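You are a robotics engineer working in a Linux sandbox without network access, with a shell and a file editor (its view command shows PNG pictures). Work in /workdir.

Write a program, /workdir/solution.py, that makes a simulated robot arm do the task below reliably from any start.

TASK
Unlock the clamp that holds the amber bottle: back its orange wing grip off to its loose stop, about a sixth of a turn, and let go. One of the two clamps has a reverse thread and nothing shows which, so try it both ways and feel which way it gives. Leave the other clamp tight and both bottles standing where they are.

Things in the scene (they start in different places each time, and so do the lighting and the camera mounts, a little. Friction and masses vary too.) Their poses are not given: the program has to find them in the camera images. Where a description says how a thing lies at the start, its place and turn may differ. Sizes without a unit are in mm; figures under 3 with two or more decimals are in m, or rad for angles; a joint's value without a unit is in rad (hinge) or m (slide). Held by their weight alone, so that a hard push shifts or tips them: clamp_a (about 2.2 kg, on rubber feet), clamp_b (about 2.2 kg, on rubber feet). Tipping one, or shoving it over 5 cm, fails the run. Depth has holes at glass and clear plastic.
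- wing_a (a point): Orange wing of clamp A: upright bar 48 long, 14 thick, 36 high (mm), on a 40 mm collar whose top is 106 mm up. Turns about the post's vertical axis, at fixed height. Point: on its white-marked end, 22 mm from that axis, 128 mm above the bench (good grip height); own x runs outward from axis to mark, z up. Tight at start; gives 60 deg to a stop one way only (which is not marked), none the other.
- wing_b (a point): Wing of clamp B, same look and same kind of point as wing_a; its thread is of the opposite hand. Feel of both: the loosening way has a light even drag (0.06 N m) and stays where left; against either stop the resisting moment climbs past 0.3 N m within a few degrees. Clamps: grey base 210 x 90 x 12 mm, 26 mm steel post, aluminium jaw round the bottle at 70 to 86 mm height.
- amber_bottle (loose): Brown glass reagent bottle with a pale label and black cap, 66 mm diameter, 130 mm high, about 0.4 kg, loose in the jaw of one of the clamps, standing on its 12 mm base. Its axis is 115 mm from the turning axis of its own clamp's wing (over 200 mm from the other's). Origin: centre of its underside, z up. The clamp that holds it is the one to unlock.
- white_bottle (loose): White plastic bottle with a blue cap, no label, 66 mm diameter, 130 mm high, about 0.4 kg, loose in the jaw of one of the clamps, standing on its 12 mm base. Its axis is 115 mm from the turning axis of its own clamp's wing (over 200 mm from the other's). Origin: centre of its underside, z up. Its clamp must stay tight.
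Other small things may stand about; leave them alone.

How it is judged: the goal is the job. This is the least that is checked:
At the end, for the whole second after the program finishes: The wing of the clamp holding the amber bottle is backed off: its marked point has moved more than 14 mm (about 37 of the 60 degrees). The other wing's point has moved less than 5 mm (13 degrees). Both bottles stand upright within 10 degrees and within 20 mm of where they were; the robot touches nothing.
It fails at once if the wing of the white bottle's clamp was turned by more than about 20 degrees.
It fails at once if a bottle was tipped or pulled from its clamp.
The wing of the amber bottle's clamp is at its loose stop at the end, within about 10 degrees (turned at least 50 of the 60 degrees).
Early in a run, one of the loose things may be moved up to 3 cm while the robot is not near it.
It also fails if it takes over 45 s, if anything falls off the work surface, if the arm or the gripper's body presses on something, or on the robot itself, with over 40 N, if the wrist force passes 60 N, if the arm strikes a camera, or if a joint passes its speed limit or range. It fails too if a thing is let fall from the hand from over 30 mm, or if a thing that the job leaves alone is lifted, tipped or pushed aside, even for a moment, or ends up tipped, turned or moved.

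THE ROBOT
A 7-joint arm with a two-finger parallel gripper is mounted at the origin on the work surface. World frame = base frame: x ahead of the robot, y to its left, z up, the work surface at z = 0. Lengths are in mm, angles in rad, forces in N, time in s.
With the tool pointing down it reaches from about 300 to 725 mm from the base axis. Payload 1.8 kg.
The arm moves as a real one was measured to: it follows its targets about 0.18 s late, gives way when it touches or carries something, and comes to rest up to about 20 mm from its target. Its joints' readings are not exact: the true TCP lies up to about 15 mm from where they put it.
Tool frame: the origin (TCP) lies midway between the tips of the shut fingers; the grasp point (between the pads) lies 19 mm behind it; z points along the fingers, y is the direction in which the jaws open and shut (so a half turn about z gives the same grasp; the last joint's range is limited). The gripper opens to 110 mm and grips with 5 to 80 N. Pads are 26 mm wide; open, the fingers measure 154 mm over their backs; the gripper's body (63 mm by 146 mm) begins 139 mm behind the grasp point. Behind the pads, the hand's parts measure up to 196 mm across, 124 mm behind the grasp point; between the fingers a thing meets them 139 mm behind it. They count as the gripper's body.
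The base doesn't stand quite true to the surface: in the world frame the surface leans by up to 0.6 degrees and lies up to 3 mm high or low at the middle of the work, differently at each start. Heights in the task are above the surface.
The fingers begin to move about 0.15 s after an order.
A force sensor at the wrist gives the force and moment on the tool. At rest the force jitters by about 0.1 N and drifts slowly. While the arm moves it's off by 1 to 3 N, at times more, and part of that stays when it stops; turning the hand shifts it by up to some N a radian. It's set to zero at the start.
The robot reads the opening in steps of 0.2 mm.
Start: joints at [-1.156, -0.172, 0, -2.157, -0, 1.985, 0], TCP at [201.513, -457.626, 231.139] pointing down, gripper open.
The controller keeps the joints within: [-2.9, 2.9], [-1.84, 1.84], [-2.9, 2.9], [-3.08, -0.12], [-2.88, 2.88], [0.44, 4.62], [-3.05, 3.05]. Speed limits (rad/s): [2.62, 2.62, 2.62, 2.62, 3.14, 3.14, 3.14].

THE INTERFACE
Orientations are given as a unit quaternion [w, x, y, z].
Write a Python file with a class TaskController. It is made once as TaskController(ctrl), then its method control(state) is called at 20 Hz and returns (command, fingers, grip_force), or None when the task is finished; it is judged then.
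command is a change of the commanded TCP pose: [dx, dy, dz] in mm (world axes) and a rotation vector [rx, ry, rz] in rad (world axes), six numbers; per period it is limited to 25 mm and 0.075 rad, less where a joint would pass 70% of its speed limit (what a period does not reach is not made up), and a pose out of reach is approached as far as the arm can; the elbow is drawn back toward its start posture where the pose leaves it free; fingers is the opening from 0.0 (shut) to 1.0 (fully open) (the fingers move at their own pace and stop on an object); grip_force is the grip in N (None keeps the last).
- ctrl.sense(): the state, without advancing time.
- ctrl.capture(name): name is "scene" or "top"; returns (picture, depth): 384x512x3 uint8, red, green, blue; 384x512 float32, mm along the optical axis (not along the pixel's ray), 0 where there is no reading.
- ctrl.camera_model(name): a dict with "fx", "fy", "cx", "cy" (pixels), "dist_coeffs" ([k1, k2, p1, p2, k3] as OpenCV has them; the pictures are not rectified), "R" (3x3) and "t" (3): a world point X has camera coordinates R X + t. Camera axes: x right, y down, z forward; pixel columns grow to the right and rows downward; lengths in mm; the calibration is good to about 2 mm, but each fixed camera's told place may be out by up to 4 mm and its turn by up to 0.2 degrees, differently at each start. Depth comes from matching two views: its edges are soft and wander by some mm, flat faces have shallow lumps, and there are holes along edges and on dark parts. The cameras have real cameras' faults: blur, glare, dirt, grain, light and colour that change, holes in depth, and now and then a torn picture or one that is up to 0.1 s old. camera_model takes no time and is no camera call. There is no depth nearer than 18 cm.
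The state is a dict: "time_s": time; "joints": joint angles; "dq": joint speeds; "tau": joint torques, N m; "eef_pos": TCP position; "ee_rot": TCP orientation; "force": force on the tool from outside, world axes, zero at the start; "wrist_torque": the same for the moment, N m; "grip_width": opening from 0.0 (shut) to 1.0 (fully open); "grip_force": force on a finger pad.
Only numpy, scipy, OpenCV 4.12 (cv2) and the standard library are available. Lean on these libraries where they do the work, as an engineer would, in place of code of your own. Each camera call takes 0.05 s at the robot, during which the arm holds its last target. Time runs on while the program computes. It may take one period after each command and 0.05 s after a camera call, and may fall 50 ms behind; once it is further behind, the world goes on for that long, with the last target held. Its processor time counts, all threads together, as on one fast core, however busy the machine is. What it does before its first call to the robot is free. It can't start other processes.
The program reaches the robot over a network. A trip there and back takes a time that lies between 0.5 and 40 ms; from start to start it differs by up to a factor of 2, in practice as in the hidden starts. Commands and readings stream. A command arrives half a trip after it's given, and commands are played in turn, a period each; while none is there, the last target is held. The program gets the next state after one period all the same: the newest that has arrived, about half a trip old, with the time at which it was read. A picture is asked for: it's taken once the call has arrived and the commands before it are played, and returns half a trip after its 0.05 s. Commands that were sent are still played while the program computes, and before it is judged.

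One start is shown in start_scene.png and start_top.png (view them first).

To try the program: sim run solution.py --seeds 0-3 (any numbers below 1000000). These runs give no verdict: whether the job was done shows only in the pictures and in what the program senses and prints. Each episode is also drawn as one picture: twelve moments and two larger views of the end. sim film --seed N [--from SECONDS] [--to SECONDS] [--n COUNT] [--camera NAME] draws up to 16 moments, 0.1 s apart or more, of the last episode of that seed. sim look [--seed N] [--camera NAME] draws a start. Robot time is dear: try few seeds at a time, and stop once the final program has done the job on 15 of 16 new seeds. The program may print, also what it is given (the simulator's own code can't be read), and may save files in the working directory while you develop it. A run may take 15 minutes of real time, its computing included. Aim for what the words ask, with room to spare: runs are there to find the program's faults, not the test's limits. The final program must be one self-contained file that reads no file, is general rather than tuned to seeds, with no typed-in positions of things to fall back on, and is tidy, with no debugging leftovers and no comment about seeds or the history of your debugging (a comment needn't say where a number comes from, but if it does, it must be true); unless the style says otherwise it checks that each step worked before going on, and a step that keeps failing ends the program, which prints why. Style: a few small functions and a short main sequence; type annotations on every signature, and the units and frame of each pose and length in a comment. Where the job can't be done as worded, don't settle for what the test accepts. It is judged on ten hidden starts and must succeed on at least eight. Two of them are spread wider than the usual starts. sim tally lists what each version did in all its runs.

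View /workdir/start_scene.png

View /workdir/start_top.png

```bash
cd /workdir; ls -la; sim --help; sim run --help; sim look --help; python3 -c "import cv2,scipy,numpy;print(cv2.__version__,scipy.__version__,numpy.__version__)"; nproc
```

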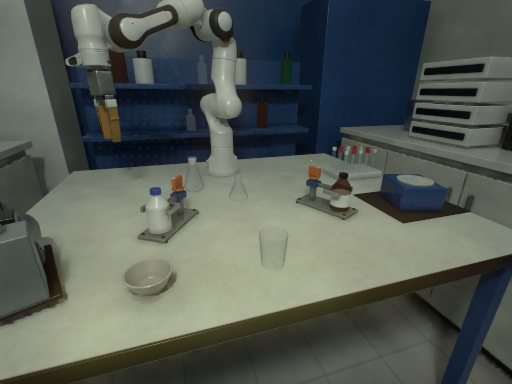

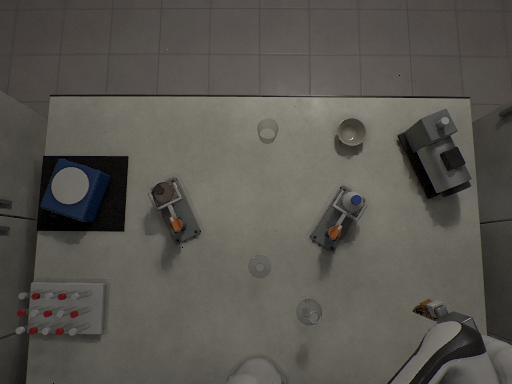

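```text
total 448
drwxr-xr-x  3 agent agent   4096 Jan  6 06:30 .
drwxr-xr-x 23 root  root    4096 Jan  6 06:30 ..
drwxr-xr-x  2 agent agent   4096 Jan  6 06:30 pics
-rw-r--r--  1 agent agent 204815 Jan  1  1970 start_scene.png
-rw-r--r--  1 agent agent 233603 Jan  1  1970 start_top.png
usage: sim [-h] {run,look,film,tally} ...

positional arguments:
  {run,look,film,tally}

options:
  -h, --help            show this help message and exit
usage: sim run [-h] [--seeds SEEDS] [--film] program

positional arguments:
  program

options:
  -h, --help     show this help message and exit
  --seeds SEEDS
  --film
usage: sim look [-h] [--seed SEED] [--camera CAMERA]

options:
  -h, --help       show this help message and exit
  --seed SEED
  --camera CAMERA
4.12.0 1.16.1 2.3.5
4
```

```bash
cd /workdir; mkdir -p data; cat > grab.py <<'E'
import numpy as np, pickle, os, time
class TaskController:
    def __init__(s, ctrl): s.c=ctrl
    def control(s, st):
        d={'state':st}
        for n in ('top','scene'):
            d[n]=[s.c.capture(n) for _ in range(4)]
            d[n+'_m']=s.c.camera_model(n)
        k=len(os.listdir('/workdir/data'))
        pickle.dump(d,open(f'/workdir/data/g{k:03d}.pkl','wb'))
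        print(k, st if k==0 else '', d['top_m'] if k==0 else '', d['scene_m'] if k==0 else '')
        return None
E
time sim run grab.py --seeds 0-7; ls data pics; sim tally
```

```text
seed 0: ran (1.77 s)
  peaks (forces smoothed over 0.04 s; joint_speed as a share of its limit): {'wrist_N': 0.04, 'joint_speed': 0.0}
  printed:
    3   
seed 1: ran (1.77 s)
  peaks (forces smoothed over 0.04 s; joint_speed as a share of its limit): {'wrist_N': 0.06, 'joint_speed': 0.0}
  printed:
    1   
seed 2: ran (1.77 s)
  peaks (forces smoothed over 0.04 s; joint_speed as a share of its limit): {'wrist_N': 0.04, 'joint_speed': 0.0}
  printed:
    2   
seed 3: ran (1.79 s)
  peaks (forces smoothed over 0.04 s; joint_speed as a share of its limit): {'wrist_N': 0.07, 'joint_speed': 0.0}
  printed:
    0 {'time_s': 0.0, 'joints': array([-1.15599469e+00, -1.72899873e-01, -1.56416222e-06, -2.16014926e+00,
            1.56021624e-05,  1.98525007e+00,  5.46731344e-06]), 'dq': array([ 1.68678485e-04,  3.32703522e-04, -6.77447961e-05, -2.54551309e-04,
            1.68604514e-04, -8.66944712e-04, -1.72961304e-04]), 'tau': array([-2.69053692e-01, -2.71691834e+01, -5.12407372e-01,  2.54087965e+01,
            7.51697153e-01,  2.73282239e+00,  2.59113756e-02]), 'eef_pos': array([ 201.00824315, -456.46273159,  230.11977863]), 'ee_rot': array([-5.52250417e-04,  8.37554423e-01, -5.46352990e-01, -8.33300788e-04]), 'force': array([0., 0., 0.]), 'wrist_torque': array([-0.00308967, -0.0042952 , -0.00656811]), 'grip_force': 0.0, 'grip_width': 1.0} {'fx': 370.49066666666664, 'fy': 370.3306666666667, 'cx': 255.6653333333333, 'cy': 195.94799999999998, 'dist_coeffs': array([-7.390e-03, -5.318e-02, -5.800e-04,  2.000e-05,  3.621e-02]), 'R': array([[ 0.02330955, -0.99966478, -0.01126926],
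           [-0.99208534, -0.02173869, -0.12366932],
           [ 0.12338288,  0.01406274, -0.99225949]]), 't': array([   2.59269914,  572.56570585, 1197.40956436])} {'fx': 265.70666666666665, 'fy': 265.70666666666665, 'cx': 255.5, 'cy': 191.5, 'dist_coeffs': array([0.0016, 0.    , 0.    , 0.    , 0.    ]), 'R': array([[ 2.98195503e-01,  9.54504649e-01, -5.62651554e-04],
           [ 3.82290820e-01, -1.19971041e-01, -9.16220867e-01],
           [-8.74604580e-01,  2.72997846e-01, -4.00673190e-01]]), 't': array([-163.63450808, -142.42355039, 1369.19535442])}
seed 4: ran (1.81 s)
  peaks (forces smoothed over 0.04 s; joint_speed as a share of its limit): {'wrist_N': 0.06, 'joint_speed': 0.0}
  printed:
    4   
seed 5: ran (1.78 s)
  peaks (forces smoothed over 0.04 s; joint_speed as a share of its limit): {'wrist_N': 0.04, 'joint_speed': 0.0}
  printed:
    6   
seed 6: ran (1.77 s)
  peaks (forces smoothed over 0.04 s; joint_speed as a share of its limit): {'wrist_N': 0.07, 'joint_speed': 0.0}
  printed:
    5   
seed 7: ran (1.79 s)
  peaks (forces smoothed over 0.04 s; joint_speed as a share of its limit): {'wrist_N': 0.05, 'joint_speed': 0.0}
  printed:
    7   
8 run
data:
g000.pkl
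g001.pkl
g002.pkl
g003.pkl
g004.pkl
g005.pkl
g006.pkl
g007.pkl

pics:
version 1, grab.py: 8 runs, on seeds 0-7; peak wrist force 0 N, highest fall 0 mm, largest shift of a thing to be left alone 0 mm
The program as it stands hasn't run.

real	0m14.005s
user	0m0.019s
sys	0m0.014s
```

```bash
cd /workdir; cat > v1.py <<'E'
import pickle,cv2,numpy as np,glob
ds=[pickle.load(open(f,'rb')) for f in sorted(glob.glob('data/g*.pkl'))]
for n in('top','scene'):
    ims=[d[n][0][0][:,:,::-1] for d in ds[:8]]
    cv2.imwrite(f'm_{n}.png',np.vstack([np.hstack(ims[i:i+3]+[np.zeros_like(ims[0])]*(3-len(ims[i:i+3]))) for i in (0,3,6)]))
for d in ds:
    for n in('top','scene'):
        m=d[n+'_m'];print(n,(-m['R'].T@m['t']).round(),m['fx'],end=' ')
    print()
E
python3 v1.py; ls pics
```

View /workdir/m_top.png

View /workdir/m_scene.png

```text
top [ 420.   -2. 1259.] 370.49066666666664 scene [1301. -235.  418.] 265.70666666666665 
top [ 420.    2. 1260.] 370.49066666666664 scene [1291. -244.  383.] 265.70666666666665 
top [ 417.   10. 1261.] 370.49066666666664 scene [1306. -220.  412.] 265.70666666666665 
top [ 425.  -16. 1238.] 370.49066666666664 scene [1286. -225.  426.] 265.70666666666665 
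top [ 418.  -10. 1267.] 370.49066666666664 scene [1305. -207.  411.] 265.70666666666665 
top [ 456.  -15. 1254.] 370.49066666666664 scene [1291. -230.  415.] 265.70666666666665 
top [ 419.    3. 1249.] 370.49066666666664 scene [1292. -239.  409.] 265.70666666666665 
top [ 401.  -18. 1242.] 370.49066666666664 scene [1279. -244.  390.] 265.70666666666665
```

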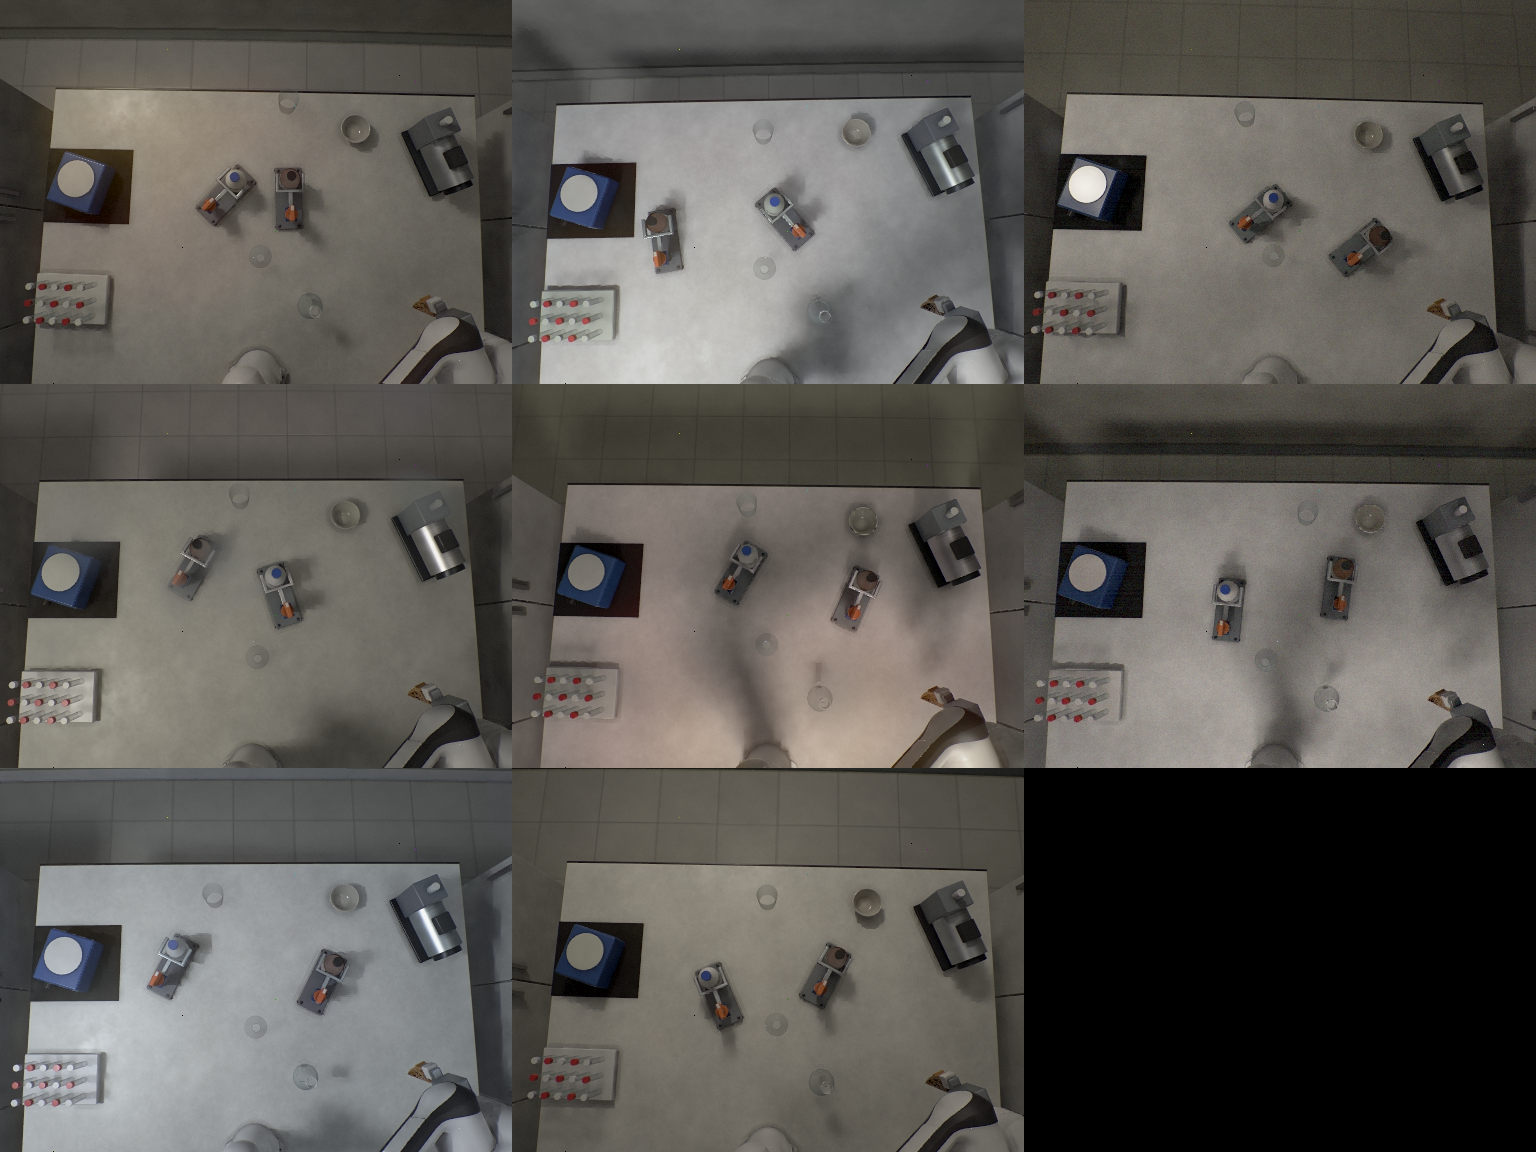

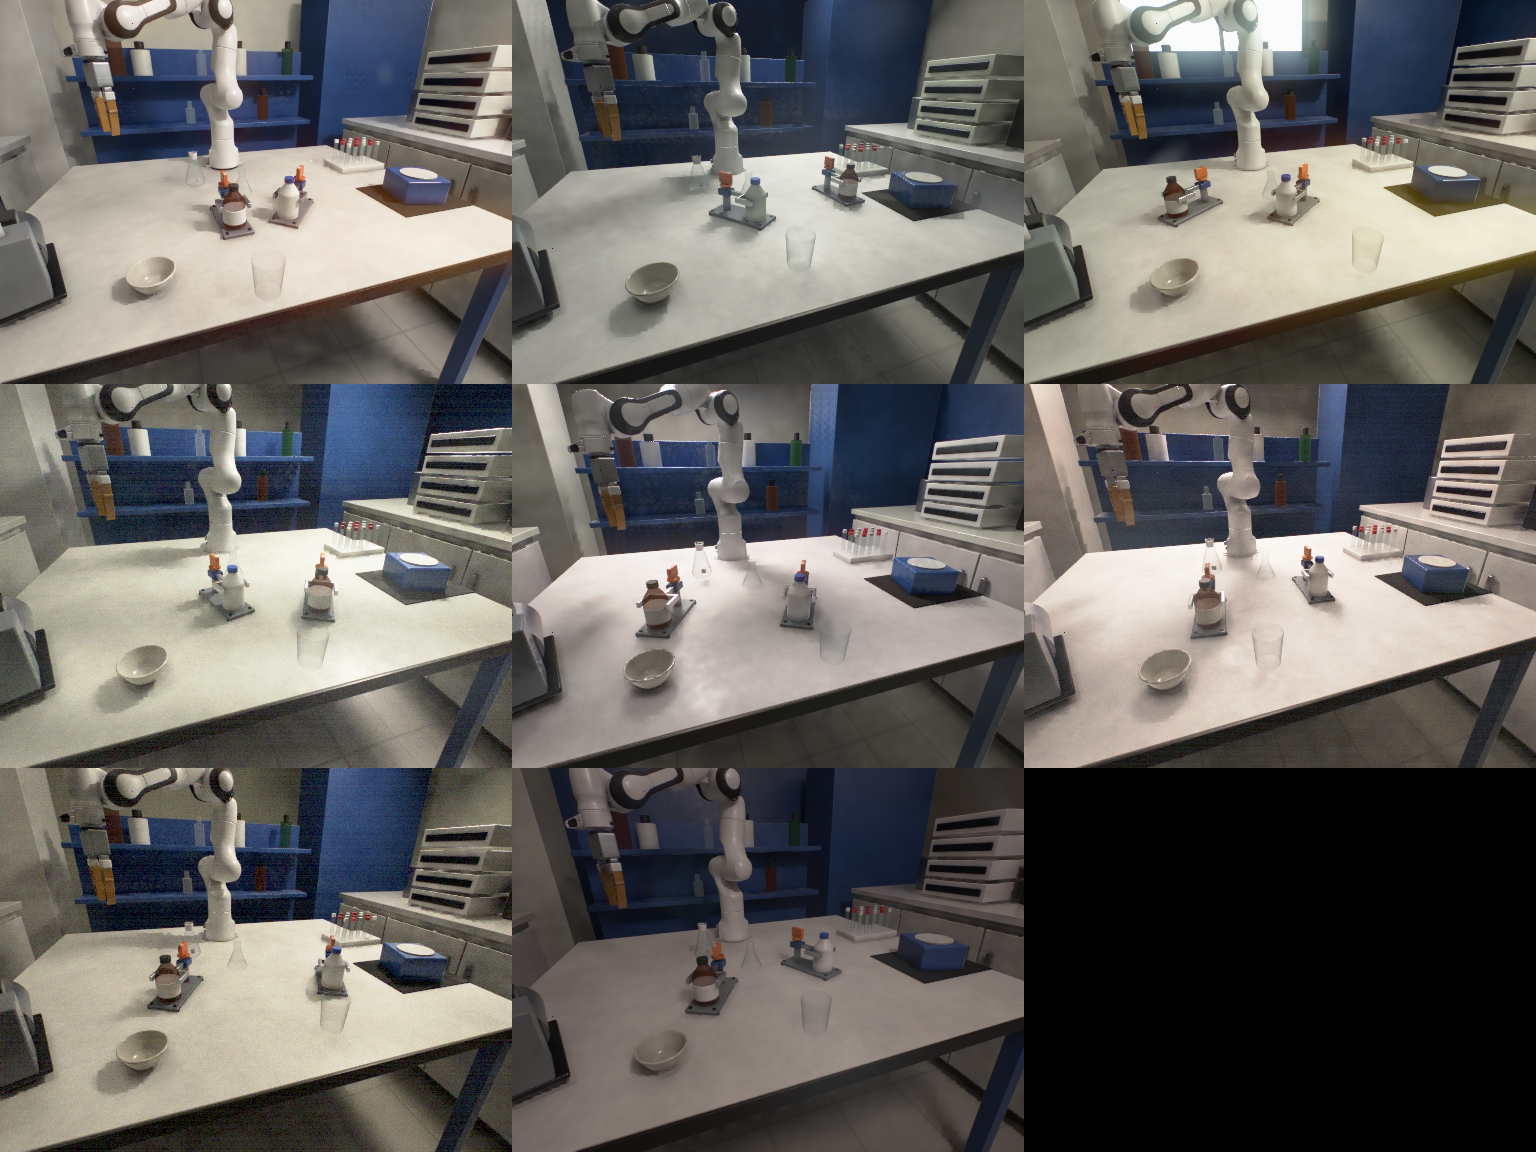

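```bash
cd /workdir; cat > v2.py <<'E'
import pickle,cv2,numpy as np,glob
ds=[pickle.load(open(f,'rb')) for f in sorted(glob.glob('data/g*.pkl'))]
def cloud(dep,m):
    K=np.array([[m['fx'],0,m['cx']],[0,m['fy'],m['cy']],[0,0,1]])
    v,u=np.mgrid[:384,:512]
    n=cv2.undistortPoints(np.c_[u.ravel(),v.ravel()].astype(np.float32)[:,None],K,m['dist_coeffs'])[:,0]
    P=np.c_[n,np.ones(len(n))]*dep.reshape(-1,1)
    return ((P-m['t'])@m['R']).reshape(384,512,3)
rows=[]
for d in ds:
    im=np.median([c[0] for c in d['top']],0).astype(np.uint8); dep=d['top'][0][1]
    P=cloud(dep,d['top_m'])
    f=im.astype(float); o=(f[...,0]-f[...,2])/(f.sum(2)+1)
    mk=(o>0.25)&(f[...,1]>0.3*f[...,0]); mk[290:]=0; mk[:,:135]=0
    n,l,s,c=cv2.connectedComponentsWithStats(mk.astype(np.uint8))
    idx=1+np.argsort(-s[1:,4])[:2]; row=[]
    for i in idx:
        u,v=c[i].astype(int); sl=np.s_[v-55:v+25,u-40:u+40]
        a=cv2.resize(np.clip(im[sl][...,::-1]*1.4,0,255).astype(np.uint8),None,fx=5,fy=5,interpolation=cv2.INTER_CUBIC)
        z=cv2.applyColorMap(np.clip((P[sl][...,2]+10)*255/170,0,255).astype(np.uint8),cv2.COLORMAP_TURBO); z[dep[sl]==0]=0
        row+=[a,cv2.resize(z,None,fx=5,fy=5,interpolation=0)]
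    rows.append(np.hstack(row))
cv2.imwrite('z1.png',np.vstack(rows[:4]));cv2.imwrite('z2.png',np.vstack(rows[4:]))
d=ds[1];im=np.median([c[0] for c in d['scene']],0).astype(np.uint8)
P=cloud(d['scene'][0][1],d['scene_m'])
z=cv2.applyColorMap(np.clip((P[...,2]+10)*255/330,0,255).astype(np.uint8),cv2.COLORMAP_TURBO); z[d['scene'][0][1]==0]=0
cv2.imwrite('z3.png',cv2.resize(np.vstack([im[60:240,60:380,::-1],z[60:240,60:380]]),None,fx=4,fy=4,interpolation=cv2.INTER_CUBIC))
E
python3 v2.py
```

View /workdir/z1.png

View /workdir/z2.png

View /workdir/z3.png

```text
Traceback (most recent call last):
  File "/workdir/v2.py", line 23, in <module>
    cv2.imwrite('z1.png',np.vstack(rows[:4]));cv2.imwrite('z2.png',np.vstack(rows[4:]))
                         ~~~~~~~~~^^^^^^^^^^
ValueError: all the input array dimensions except for the concatenation axis must match exactly, but along dimension 1, the array at index 0 has size 1600 and the array at index 3 has size 800
```

```text
The path /workdir/z1.png does not exist. Please provide a valid path.
```

```text
The path /workdir/z2.png does not exist. Please provide a valid path.
```

```text
The path /workdir/z3.png does not exist. Please provide a valid path.
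```

```bash
cd /workdir; sed -i 's/(o>0.25)/(o>0.14)/; s/mk\[290:\]=0/mk[280:]=0; mk\&=P[...,2]>80/' v2.py; python3 v2.py
```

View /workdir/z1.png

View /workdir/z2.png

View /workdir/z3.png

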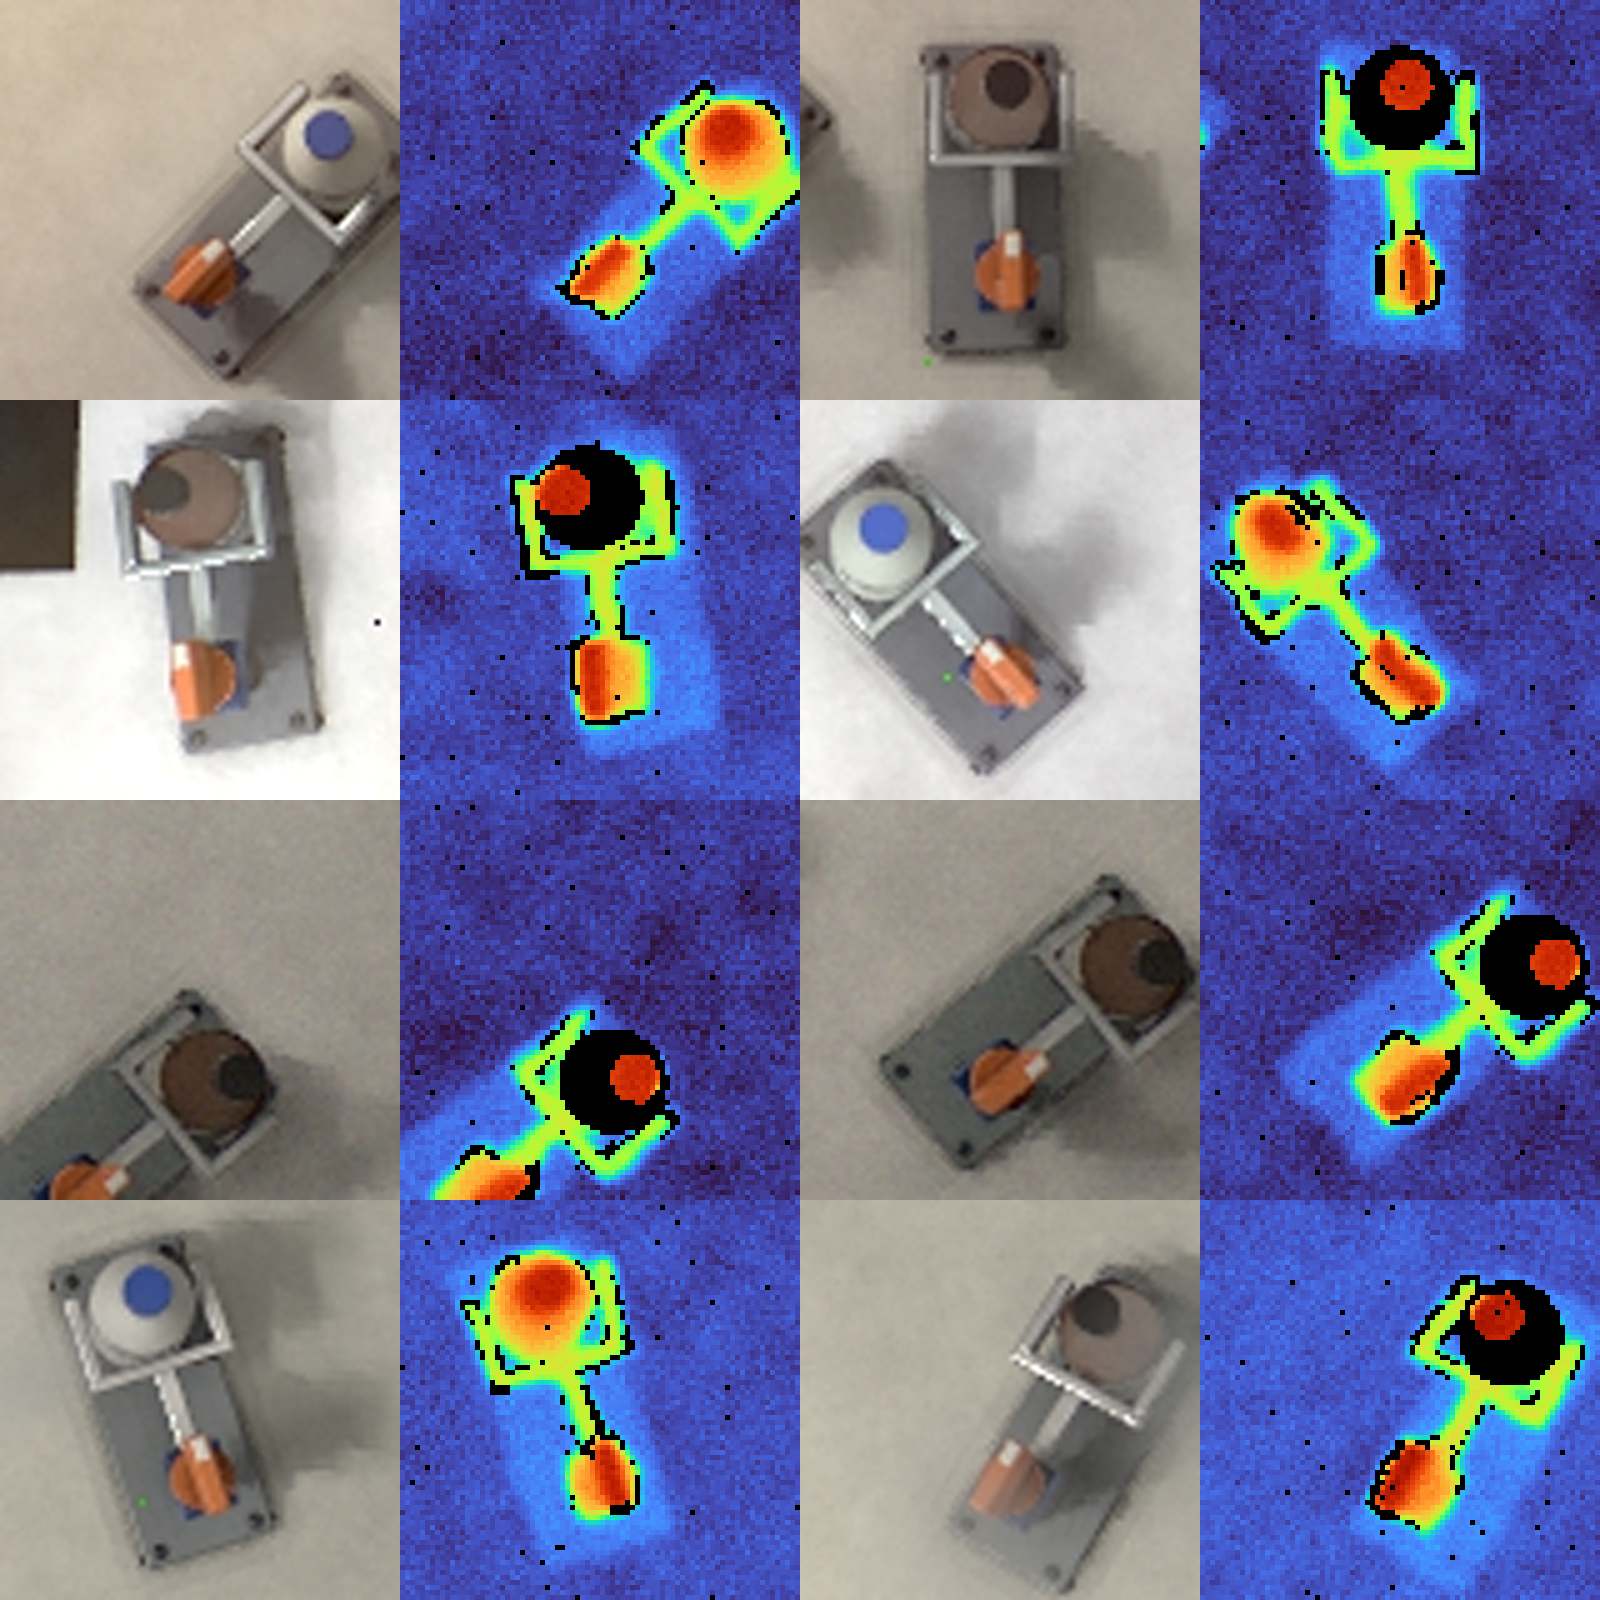

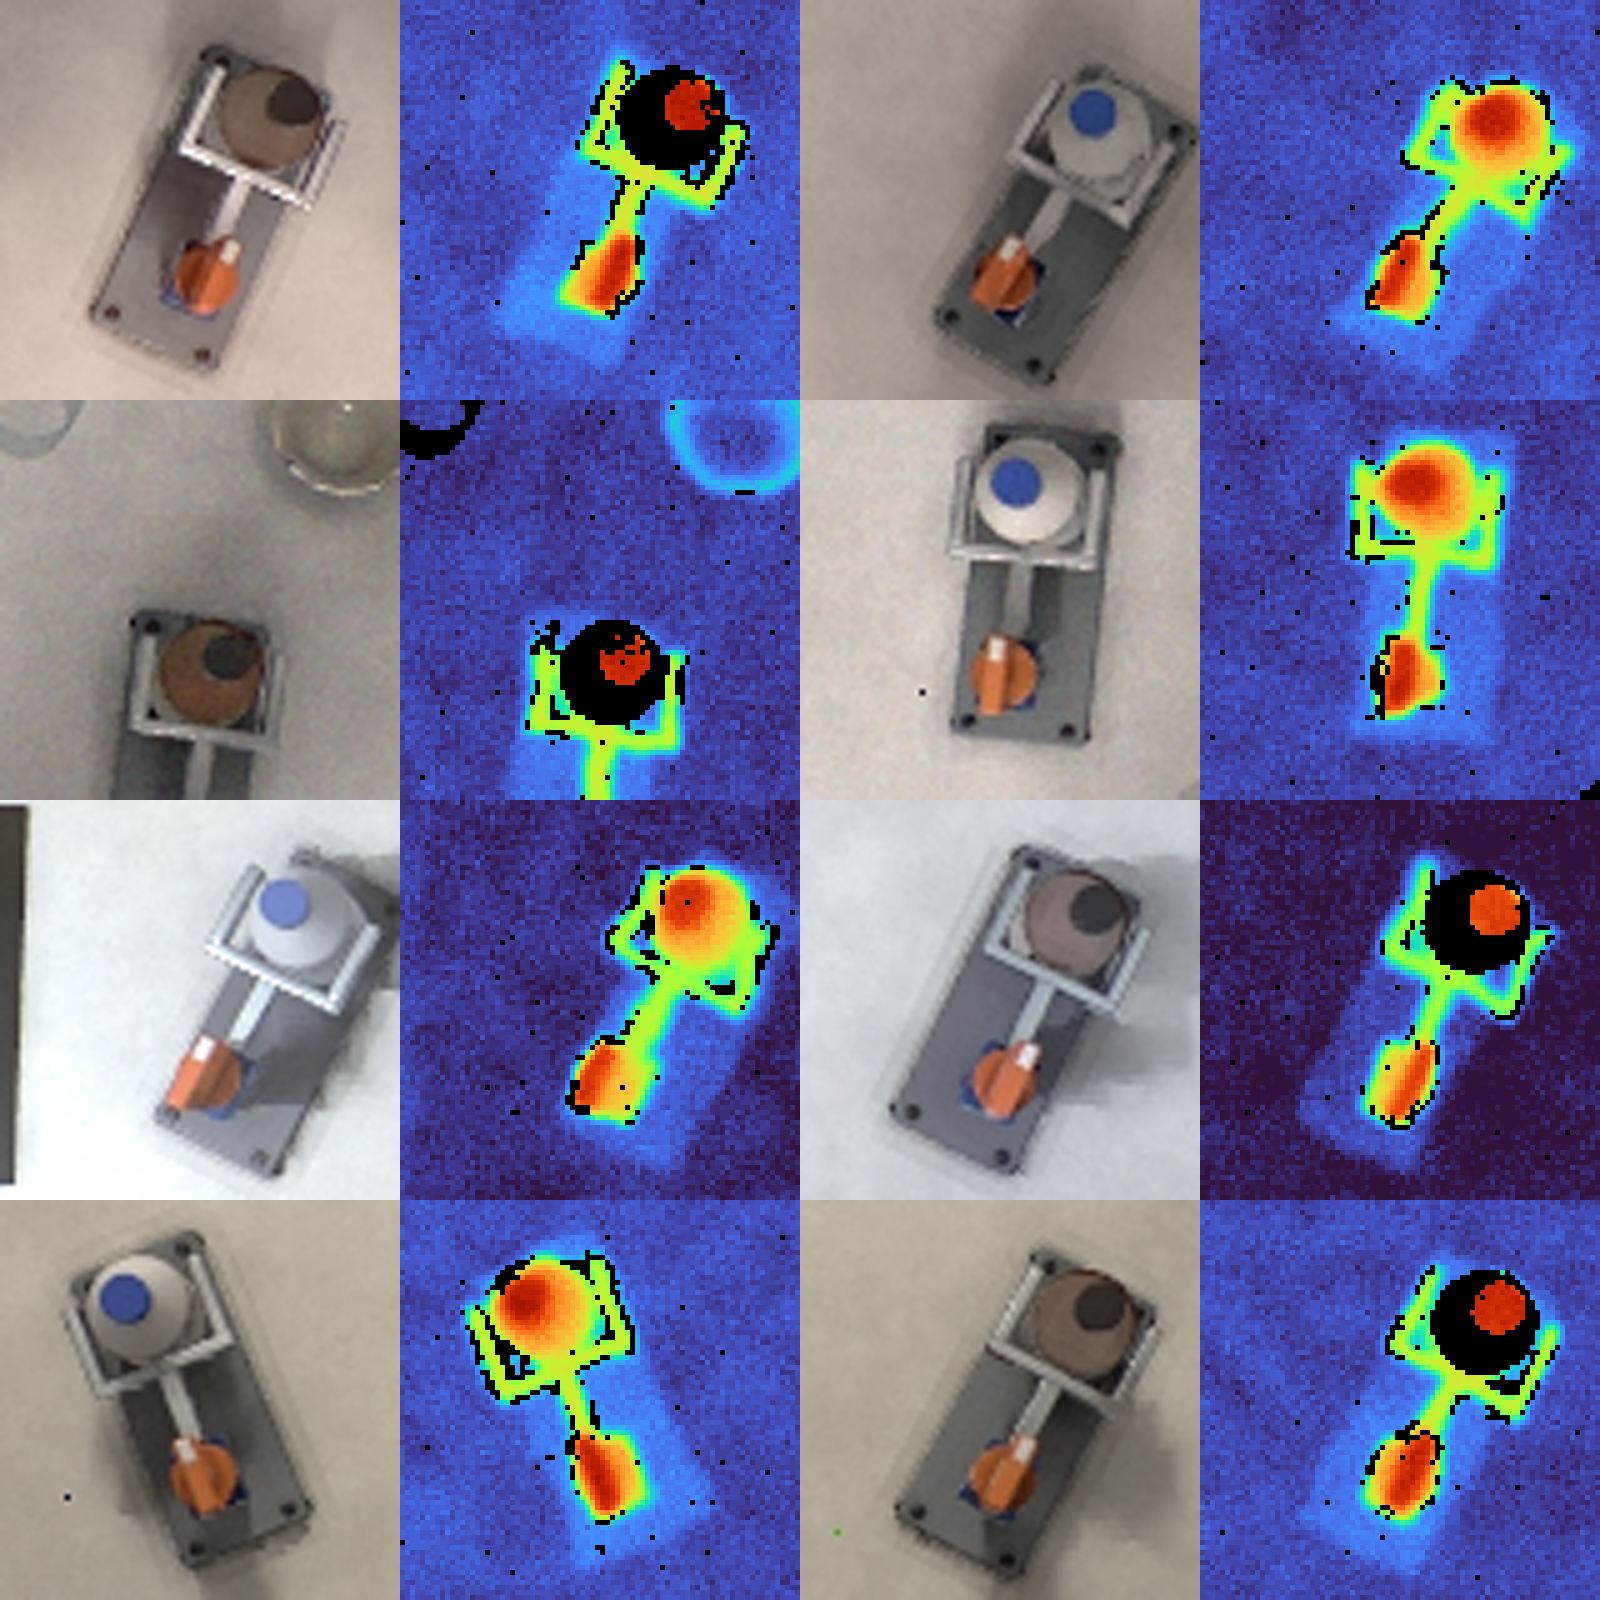

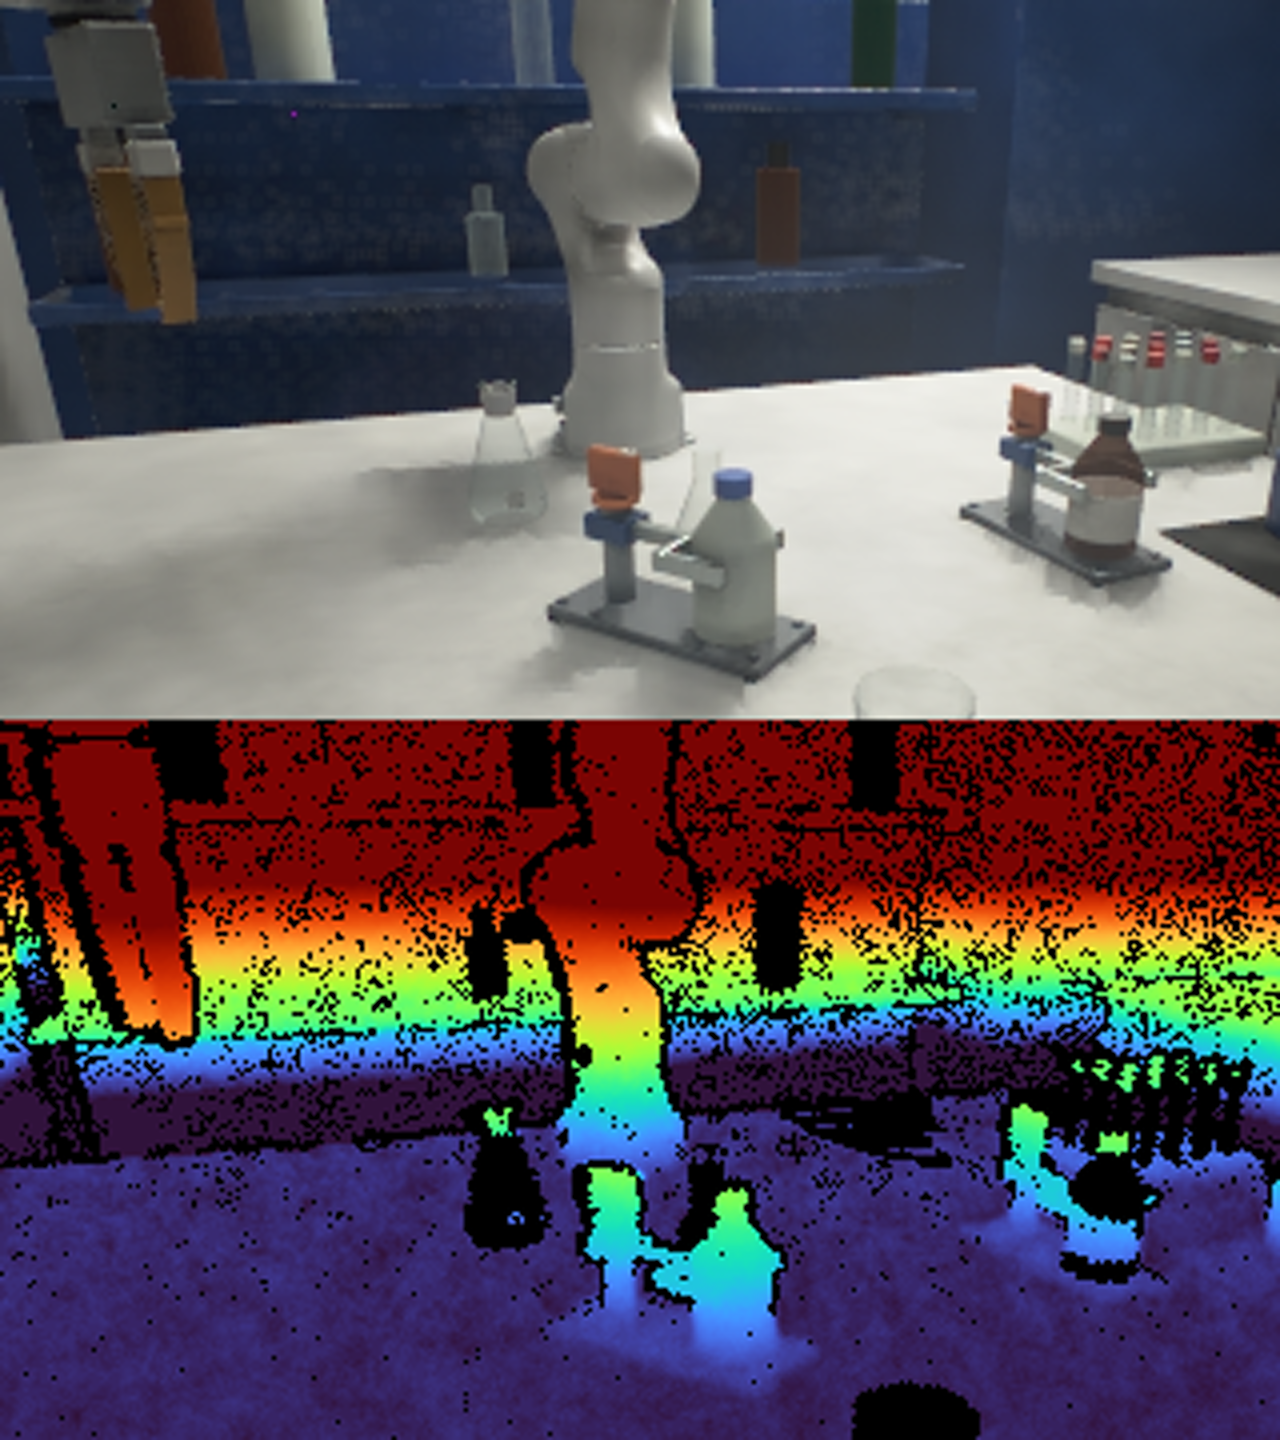

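```bash
cd /workdir; cat > perc.py <<'E'
from dataclasses import dataclass
import cv2
import numpy as np
from scipy import ndimage

WING_TOP = 142.0
JAW_TOP = 86.0
BOTTLE_OFFSET = 115.0

@dataclass
class View:
    model: dict
    colour: np.ndarray
    points: np.ndarray
    height: np.ndarray
    bench: np.ndarray

def intrinsics(m):
    return np.array([[m["fx"], 0, m["cx"]], [0, m["fy"], m["cy"]], [0, 0, 1]])

def make_view(frames, model):
    colour = np.median([f[0] for f in frames], axis=0)
    depths = np.array([f[1] for f in frames])
    depth = np.ma.median(np.ma.masked_equal(depths, 0), axis=0).filled(np.nan)
    v, u = np.indices(depth.shape, dtype=np.float32)
    rays = cv2.undistortPoints(np.dstack([u, v]).reshape(-1, 1, 2), intrinsics(model), model["dist_coeffs"])
    rays = np.dstack([rays.reshape(*depth.shape, 2), np.ones_like(depth)])
    points = (rays * depth[..., None] - model["t"]) @ model["R"]
    s = points[::4, ::4].reshape(-1, 3)
    s = s[np.hypot(s[:, 0], s[:, 1]) < 850]
    bench = np.zeros(3)
    A = np.c_[s[:, :2], np.ones(len(s))]
    for tol in (30, 12, 6):
        k = np.abs(s[:, 2] - A @ bench) < tol
        bench = np.linalg.lstsq(A[k], s[k, 2], rcond=None)[0]
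    height = points[..., 2] - points[..., :2] @ bench[:2] - bench[2]
    return View(model, colour, points, height, bench)

def pixels(view, xy, h):
    m = view.model
    P = np.c_[xy, xy @ view.bench[:2] + view.bench[2] + h]
    uv = cv2.projectPoints(P, cv2.Rodrigues(m["R"])[0], m["t"], intrinsics(m), m["dist_coeffs"])[0][:, 0]
    return uv[:, ::-1].T
E
cat > t1.py <<'E'
import pickle,glob,time
from perc import *
np.set_printoptions(precision=2,suppress=True,linewidth=200)
for f in sorted(glob.glob('data/g*.pkl')):
    d=pickle.load(open(f,'rb'))
    t=time.process_time();V=make_view(d['top'],d['top_m']);t=time.process_time()-t
    S=make_view(d['scene'],d['scene_m'])
    print(f,'bench',V.bench*[1000,1000,1],V.bench@[500,0,1],S.bench*[1000,1000,1],S.bench@[500,0,1],t)
    c=V.colour/np.median(V.colour[np.abs(V.height)<5],axis=0)
    lab,n=ndimage.label((V.height>124)&(V.height<165))
    for i in range(1,n+1):
        k=lab==i
        if k.sum()<20: continue
        p=V.points[k]; xy=p[:,:2].mean(0)
        if np.hypot(*xy)>850 or abs(xy[1])>500: continue
        w,e=np.linalg.eigh(np.cov(p[:,:2].T)); m=np.median(c[k],0)
        print('   ',k.sum(),xy,'h',np.percentile(V.height[k],[50,90]),'sz',np.sqrt(12*w),'yaw %.1f'%np.degrees(np.arctan(e[1,1]/e[0,1])),m,'o %.2f'%((m[0]-m[2])/m.sum()))
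d0,d1=d['top'][0][1],d['top'][1][1];k=(d0>0)&(d1>0);print(np.percentile(np.abs(d0-d1)[k],[50,90,99,99.9]))
E
python3 t1.py
```

```text
data/g000.pkl bench [10.42  1.24 -7.08] -1.868631341010249 [10.91  2.12 -9.89] -4.437946675674635 0.12393252200000004
    83 [624.47 -92.06] h [141.87 143.84] sz [26.81 27.63] yaw -55.5 [0.35 0.27 0.28] o 0.08
    87 [619.07  81.39] h [138.71 143.07] sz [26.67 29.37] yaw -61.1 [0.54 0.58 0.98] o -0.21
    55 [534.1  157.44] h [135.07 139.29] sz [13.47 38.06] yaw -41.7 [1.22 0.73 0.47] o 0.31
    48 [511.17 -98.73] h [135.79 140.6 ] sz [11.14 38.43] yaw 5.1 [1.13 0.67 0.43] o 0.31
    77 [ 46.44 -26.63] h [143.   159.25] sz [10.79 72.52] yaw 55.6 [0.89 0.89 0.9 ] o -0.00
data/g001.pkl bench [-9.01  3.85  5.42] 0.9107881001497056 [-7.25  1.97  1.88] -1.740192147611793 0.07292834399999992
    63 [560.87 -16.25] h [137.78 141.65] sz [20.51 28.05] yaw 53.5 [0.4  0.51 0.92] o -0.28
    80 [509.18 353.04] h [140.41 142.47] sz [25.67 29.02] yaw 64.2 [0.38 0.35 0.32] o 0.06
    73 [471.78 -91.7 ] h [135.54 139.33] sz [14.9  48.01] yaw 41.6 [1.04 0.68 0.52] o 0.23
    65 [397.38 334.64] h [135.44 140.64] sz [13.84 40.95] yaw 6.7 [0.94 0.58 0.43] o 0.26
    60 [ 49.76 -13.  ] h [141.64 157.46] sz [ 5.06 38.98] yaw 58.4 [0.68 0.69 0.69] o -0.01
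data/g002.pkl bench [ 5.1   7.53 -1.49] 1.0632716048968933 [ 2.38 10.97 -2.97] -1.7785442262625006 0.06254293300000002
    83 [575.49   9.97] h [136.49 141.23] sz [26.65 28.74] yaw 5.5 [0.3  0.41 0.8 ] o -0.33
    57 [501.33  95.37] h [136.4 140.5] sz [14.02 36.59] yaw -57.2 [1.03 0.63 0.38] o 0.32
    76 [ 466.39 -327.52] h [141.95 144.28] sz [26.16 26.62] yaw 27.3 [0.2  0.19 0.18] o 0.05
    83 [ 393.46 -242.02] h [136.95 141.44] sz [17.01 42.97] yaw -52.2 [0.92 0.55 0.33] o 0.33
    62 [ 51.95 -22.6 ] h [140.25 159.34] sz [ 4.77 43.61] yaw 58.6 [0.74 0.74 0.74] o 0.00
data/g003.pkl bench [-0.06  7.42  5.43] 5.404710774959413 [-3.39  8.33  9.54] 7.843107808904192 0.05886659800000005
    76 [687.27 162.58] h [140.02 142.06] sz [25.75 27.4 ] yaw -26.8 [0.34 0.32 0.34] o 0.00
    93 [601.   -73.62] h [138.07 142.34] sz [26.69 30.43] yaw -43.7 [0.36 0.49 0.93] o -0.32
    69 [589.77 219.82] h [137.   142.25] sz [15.5  38.54] yaw -27.6 [1.04 0.76 0.69] o 0.14
    57 [ 490.11 -108.9 ] h [136.1  140.87] sz [14.01 35.39] yaw 20.5 [1.1  0.67 0.47] o 0.28
    59 [ 58.06 -10.31] h [140.91 155.79] sz [ 5.18 41.4 ] yaw 67.2 [0.74 0.74 0.74] o -0.00
data/g004.pkl bench [-7.25 -2.    8.34] 4.71941571714393 [-7.51 -0.19 10.59] 6.835090515985918 0.05547510400000011
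    69 [671.97  72.3 ] h [137.53 140.93] sz [24.47 27.22] yaw -22.3 [0.24 0.39 0.73] o -0.36
    87 [ 592.52 -309.  ] h [141.04 143.57] sz [26.95 30.72] yaw -57.8 [0.29 0.25 0.24] o 0.06
    57 [574.8  131.19] h [134.61 138.88] sz [12.38 42.86] yaw -23.9 [0.84 0.49 0.32] o 0.32
    55 [ 489.38 -261.31] h [135.21 140.75] sz [12.38 38.98] yaw -26.5 [1.07 0.63 0.41] o 0.31
    48 [ 49.57 -18.15] h [139.21 157.65] sz [ 4.33 37.88] yaw 63.3 [0.84 0.83 0.8 ] o 0.01
data/g005.pkl bench [-6.56 -1.42  4.76] 1.4760606240297154 [-5.72  2.05  6.28] 3.4155580186662555 0.062255382000000026
    79 [ 631.82 -213.64] h [141.09 143.36] sz [25.5  28.51] yaw -43.5 [0.24 0.23 0.23] o 0.02
    96 [553.96 151.05] h [138.27 143.32] sz [28.4  30.13] yaw 70.9 [0.32 0.44 0.84] o -0.32
    71 [ 519.35 -198.75] h [136.91 141.98] sz [15.39 39.12] yaw -5.6 [0.76 0.46 0.29] o 0.30
    66 [439.   157.62] h [137.51 142.5 ] sz [15.49 39.03] yaw -7.9 [1.04 0.63 0.4 ] o 0.31
    29 [ 211.55 -175.23] h [127.03 129.56] sz [12.3  31.21] yaw -48.9 [0.81 0.79 0.8 ] o 0.00
    58 [ 50.73 -13.11] h [138.68 152.15] sz [ 4.93 43.34] yaw 71.9 [0.7  0.69 0.68] o 0.01
data/g006.pkl bench [ 0.21  9.42 -6.67] -6.56817185631414 [-1.77  8.05  1.69] 0.8051612034880514 0.05878164699999999
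    88 [634.28 243.13] h [137.7  142.65] sz [26.18 29.98] yaw -70.1 [0.56 0.63 0.9 ] o -0.16
    79 [ 573.72 -257.99] h [141.44 143.47] sz [26.67 27.79] yaw 50.4 [0.26 0.25 0.26] o 0.00
    63 [530.42 297.31] h [135.09 140.59] sz [14.87 39.11] yaw -28.0 [1.07 0.68 0.51] o 0.24
    62 [ 469.41 -204.58] h [138.1  142.26] sz [12.2  44.09] yaw -24.7 [0.95 0.53 0.38] o 0.30
    63 [ 43.72 -22.73] h [141.49 159.66] sz [ 4.78 52.37] yaw 58.7 [0.69 0.69 0.7 ] o -0.00
data/g007.pkl bench [6.46 7.39 0.04] 3.2629896998142254 [2.1  8.92 2.43] 3.4854121335715984 0.06094218099999993
    86 [ 609.07 -204.9 ] h [139.25 140.97] sz [26.38 28.54] yaw -46.6 [0.3  0.28 0.26] o 0.05
    75 [532.87 194.02] h [138.23 142.63] sz [24.17 26.98] yaw -2.6 [0.37 0.49 0.95] o -0.32
    69 [ 508.07 -152.86] h [137.39 142.06] sz [14.69 40.26] yaw -24.0 [1.07 0.64 0.41] o 0.31
    70 [431.06 146.53] h [136.96 141.53] sz [14.68 40.52] yaw 25.2 [1.03 0.63 0.39] o 0.31
    22 [ 211.5  -175.67] h [125.43 127.02] sz [12.22 30.76] yaw -56.3 [0.89 0.89 0.91] o -0.01
    51 [ 51.65 -18.28] h [140.4  156.21] sz [ 3.3  39.31] yaw 63.7 [1.01 1.01 1.02] o -0.01
[ 3.13  9.8  20.9  32.3 ]
```

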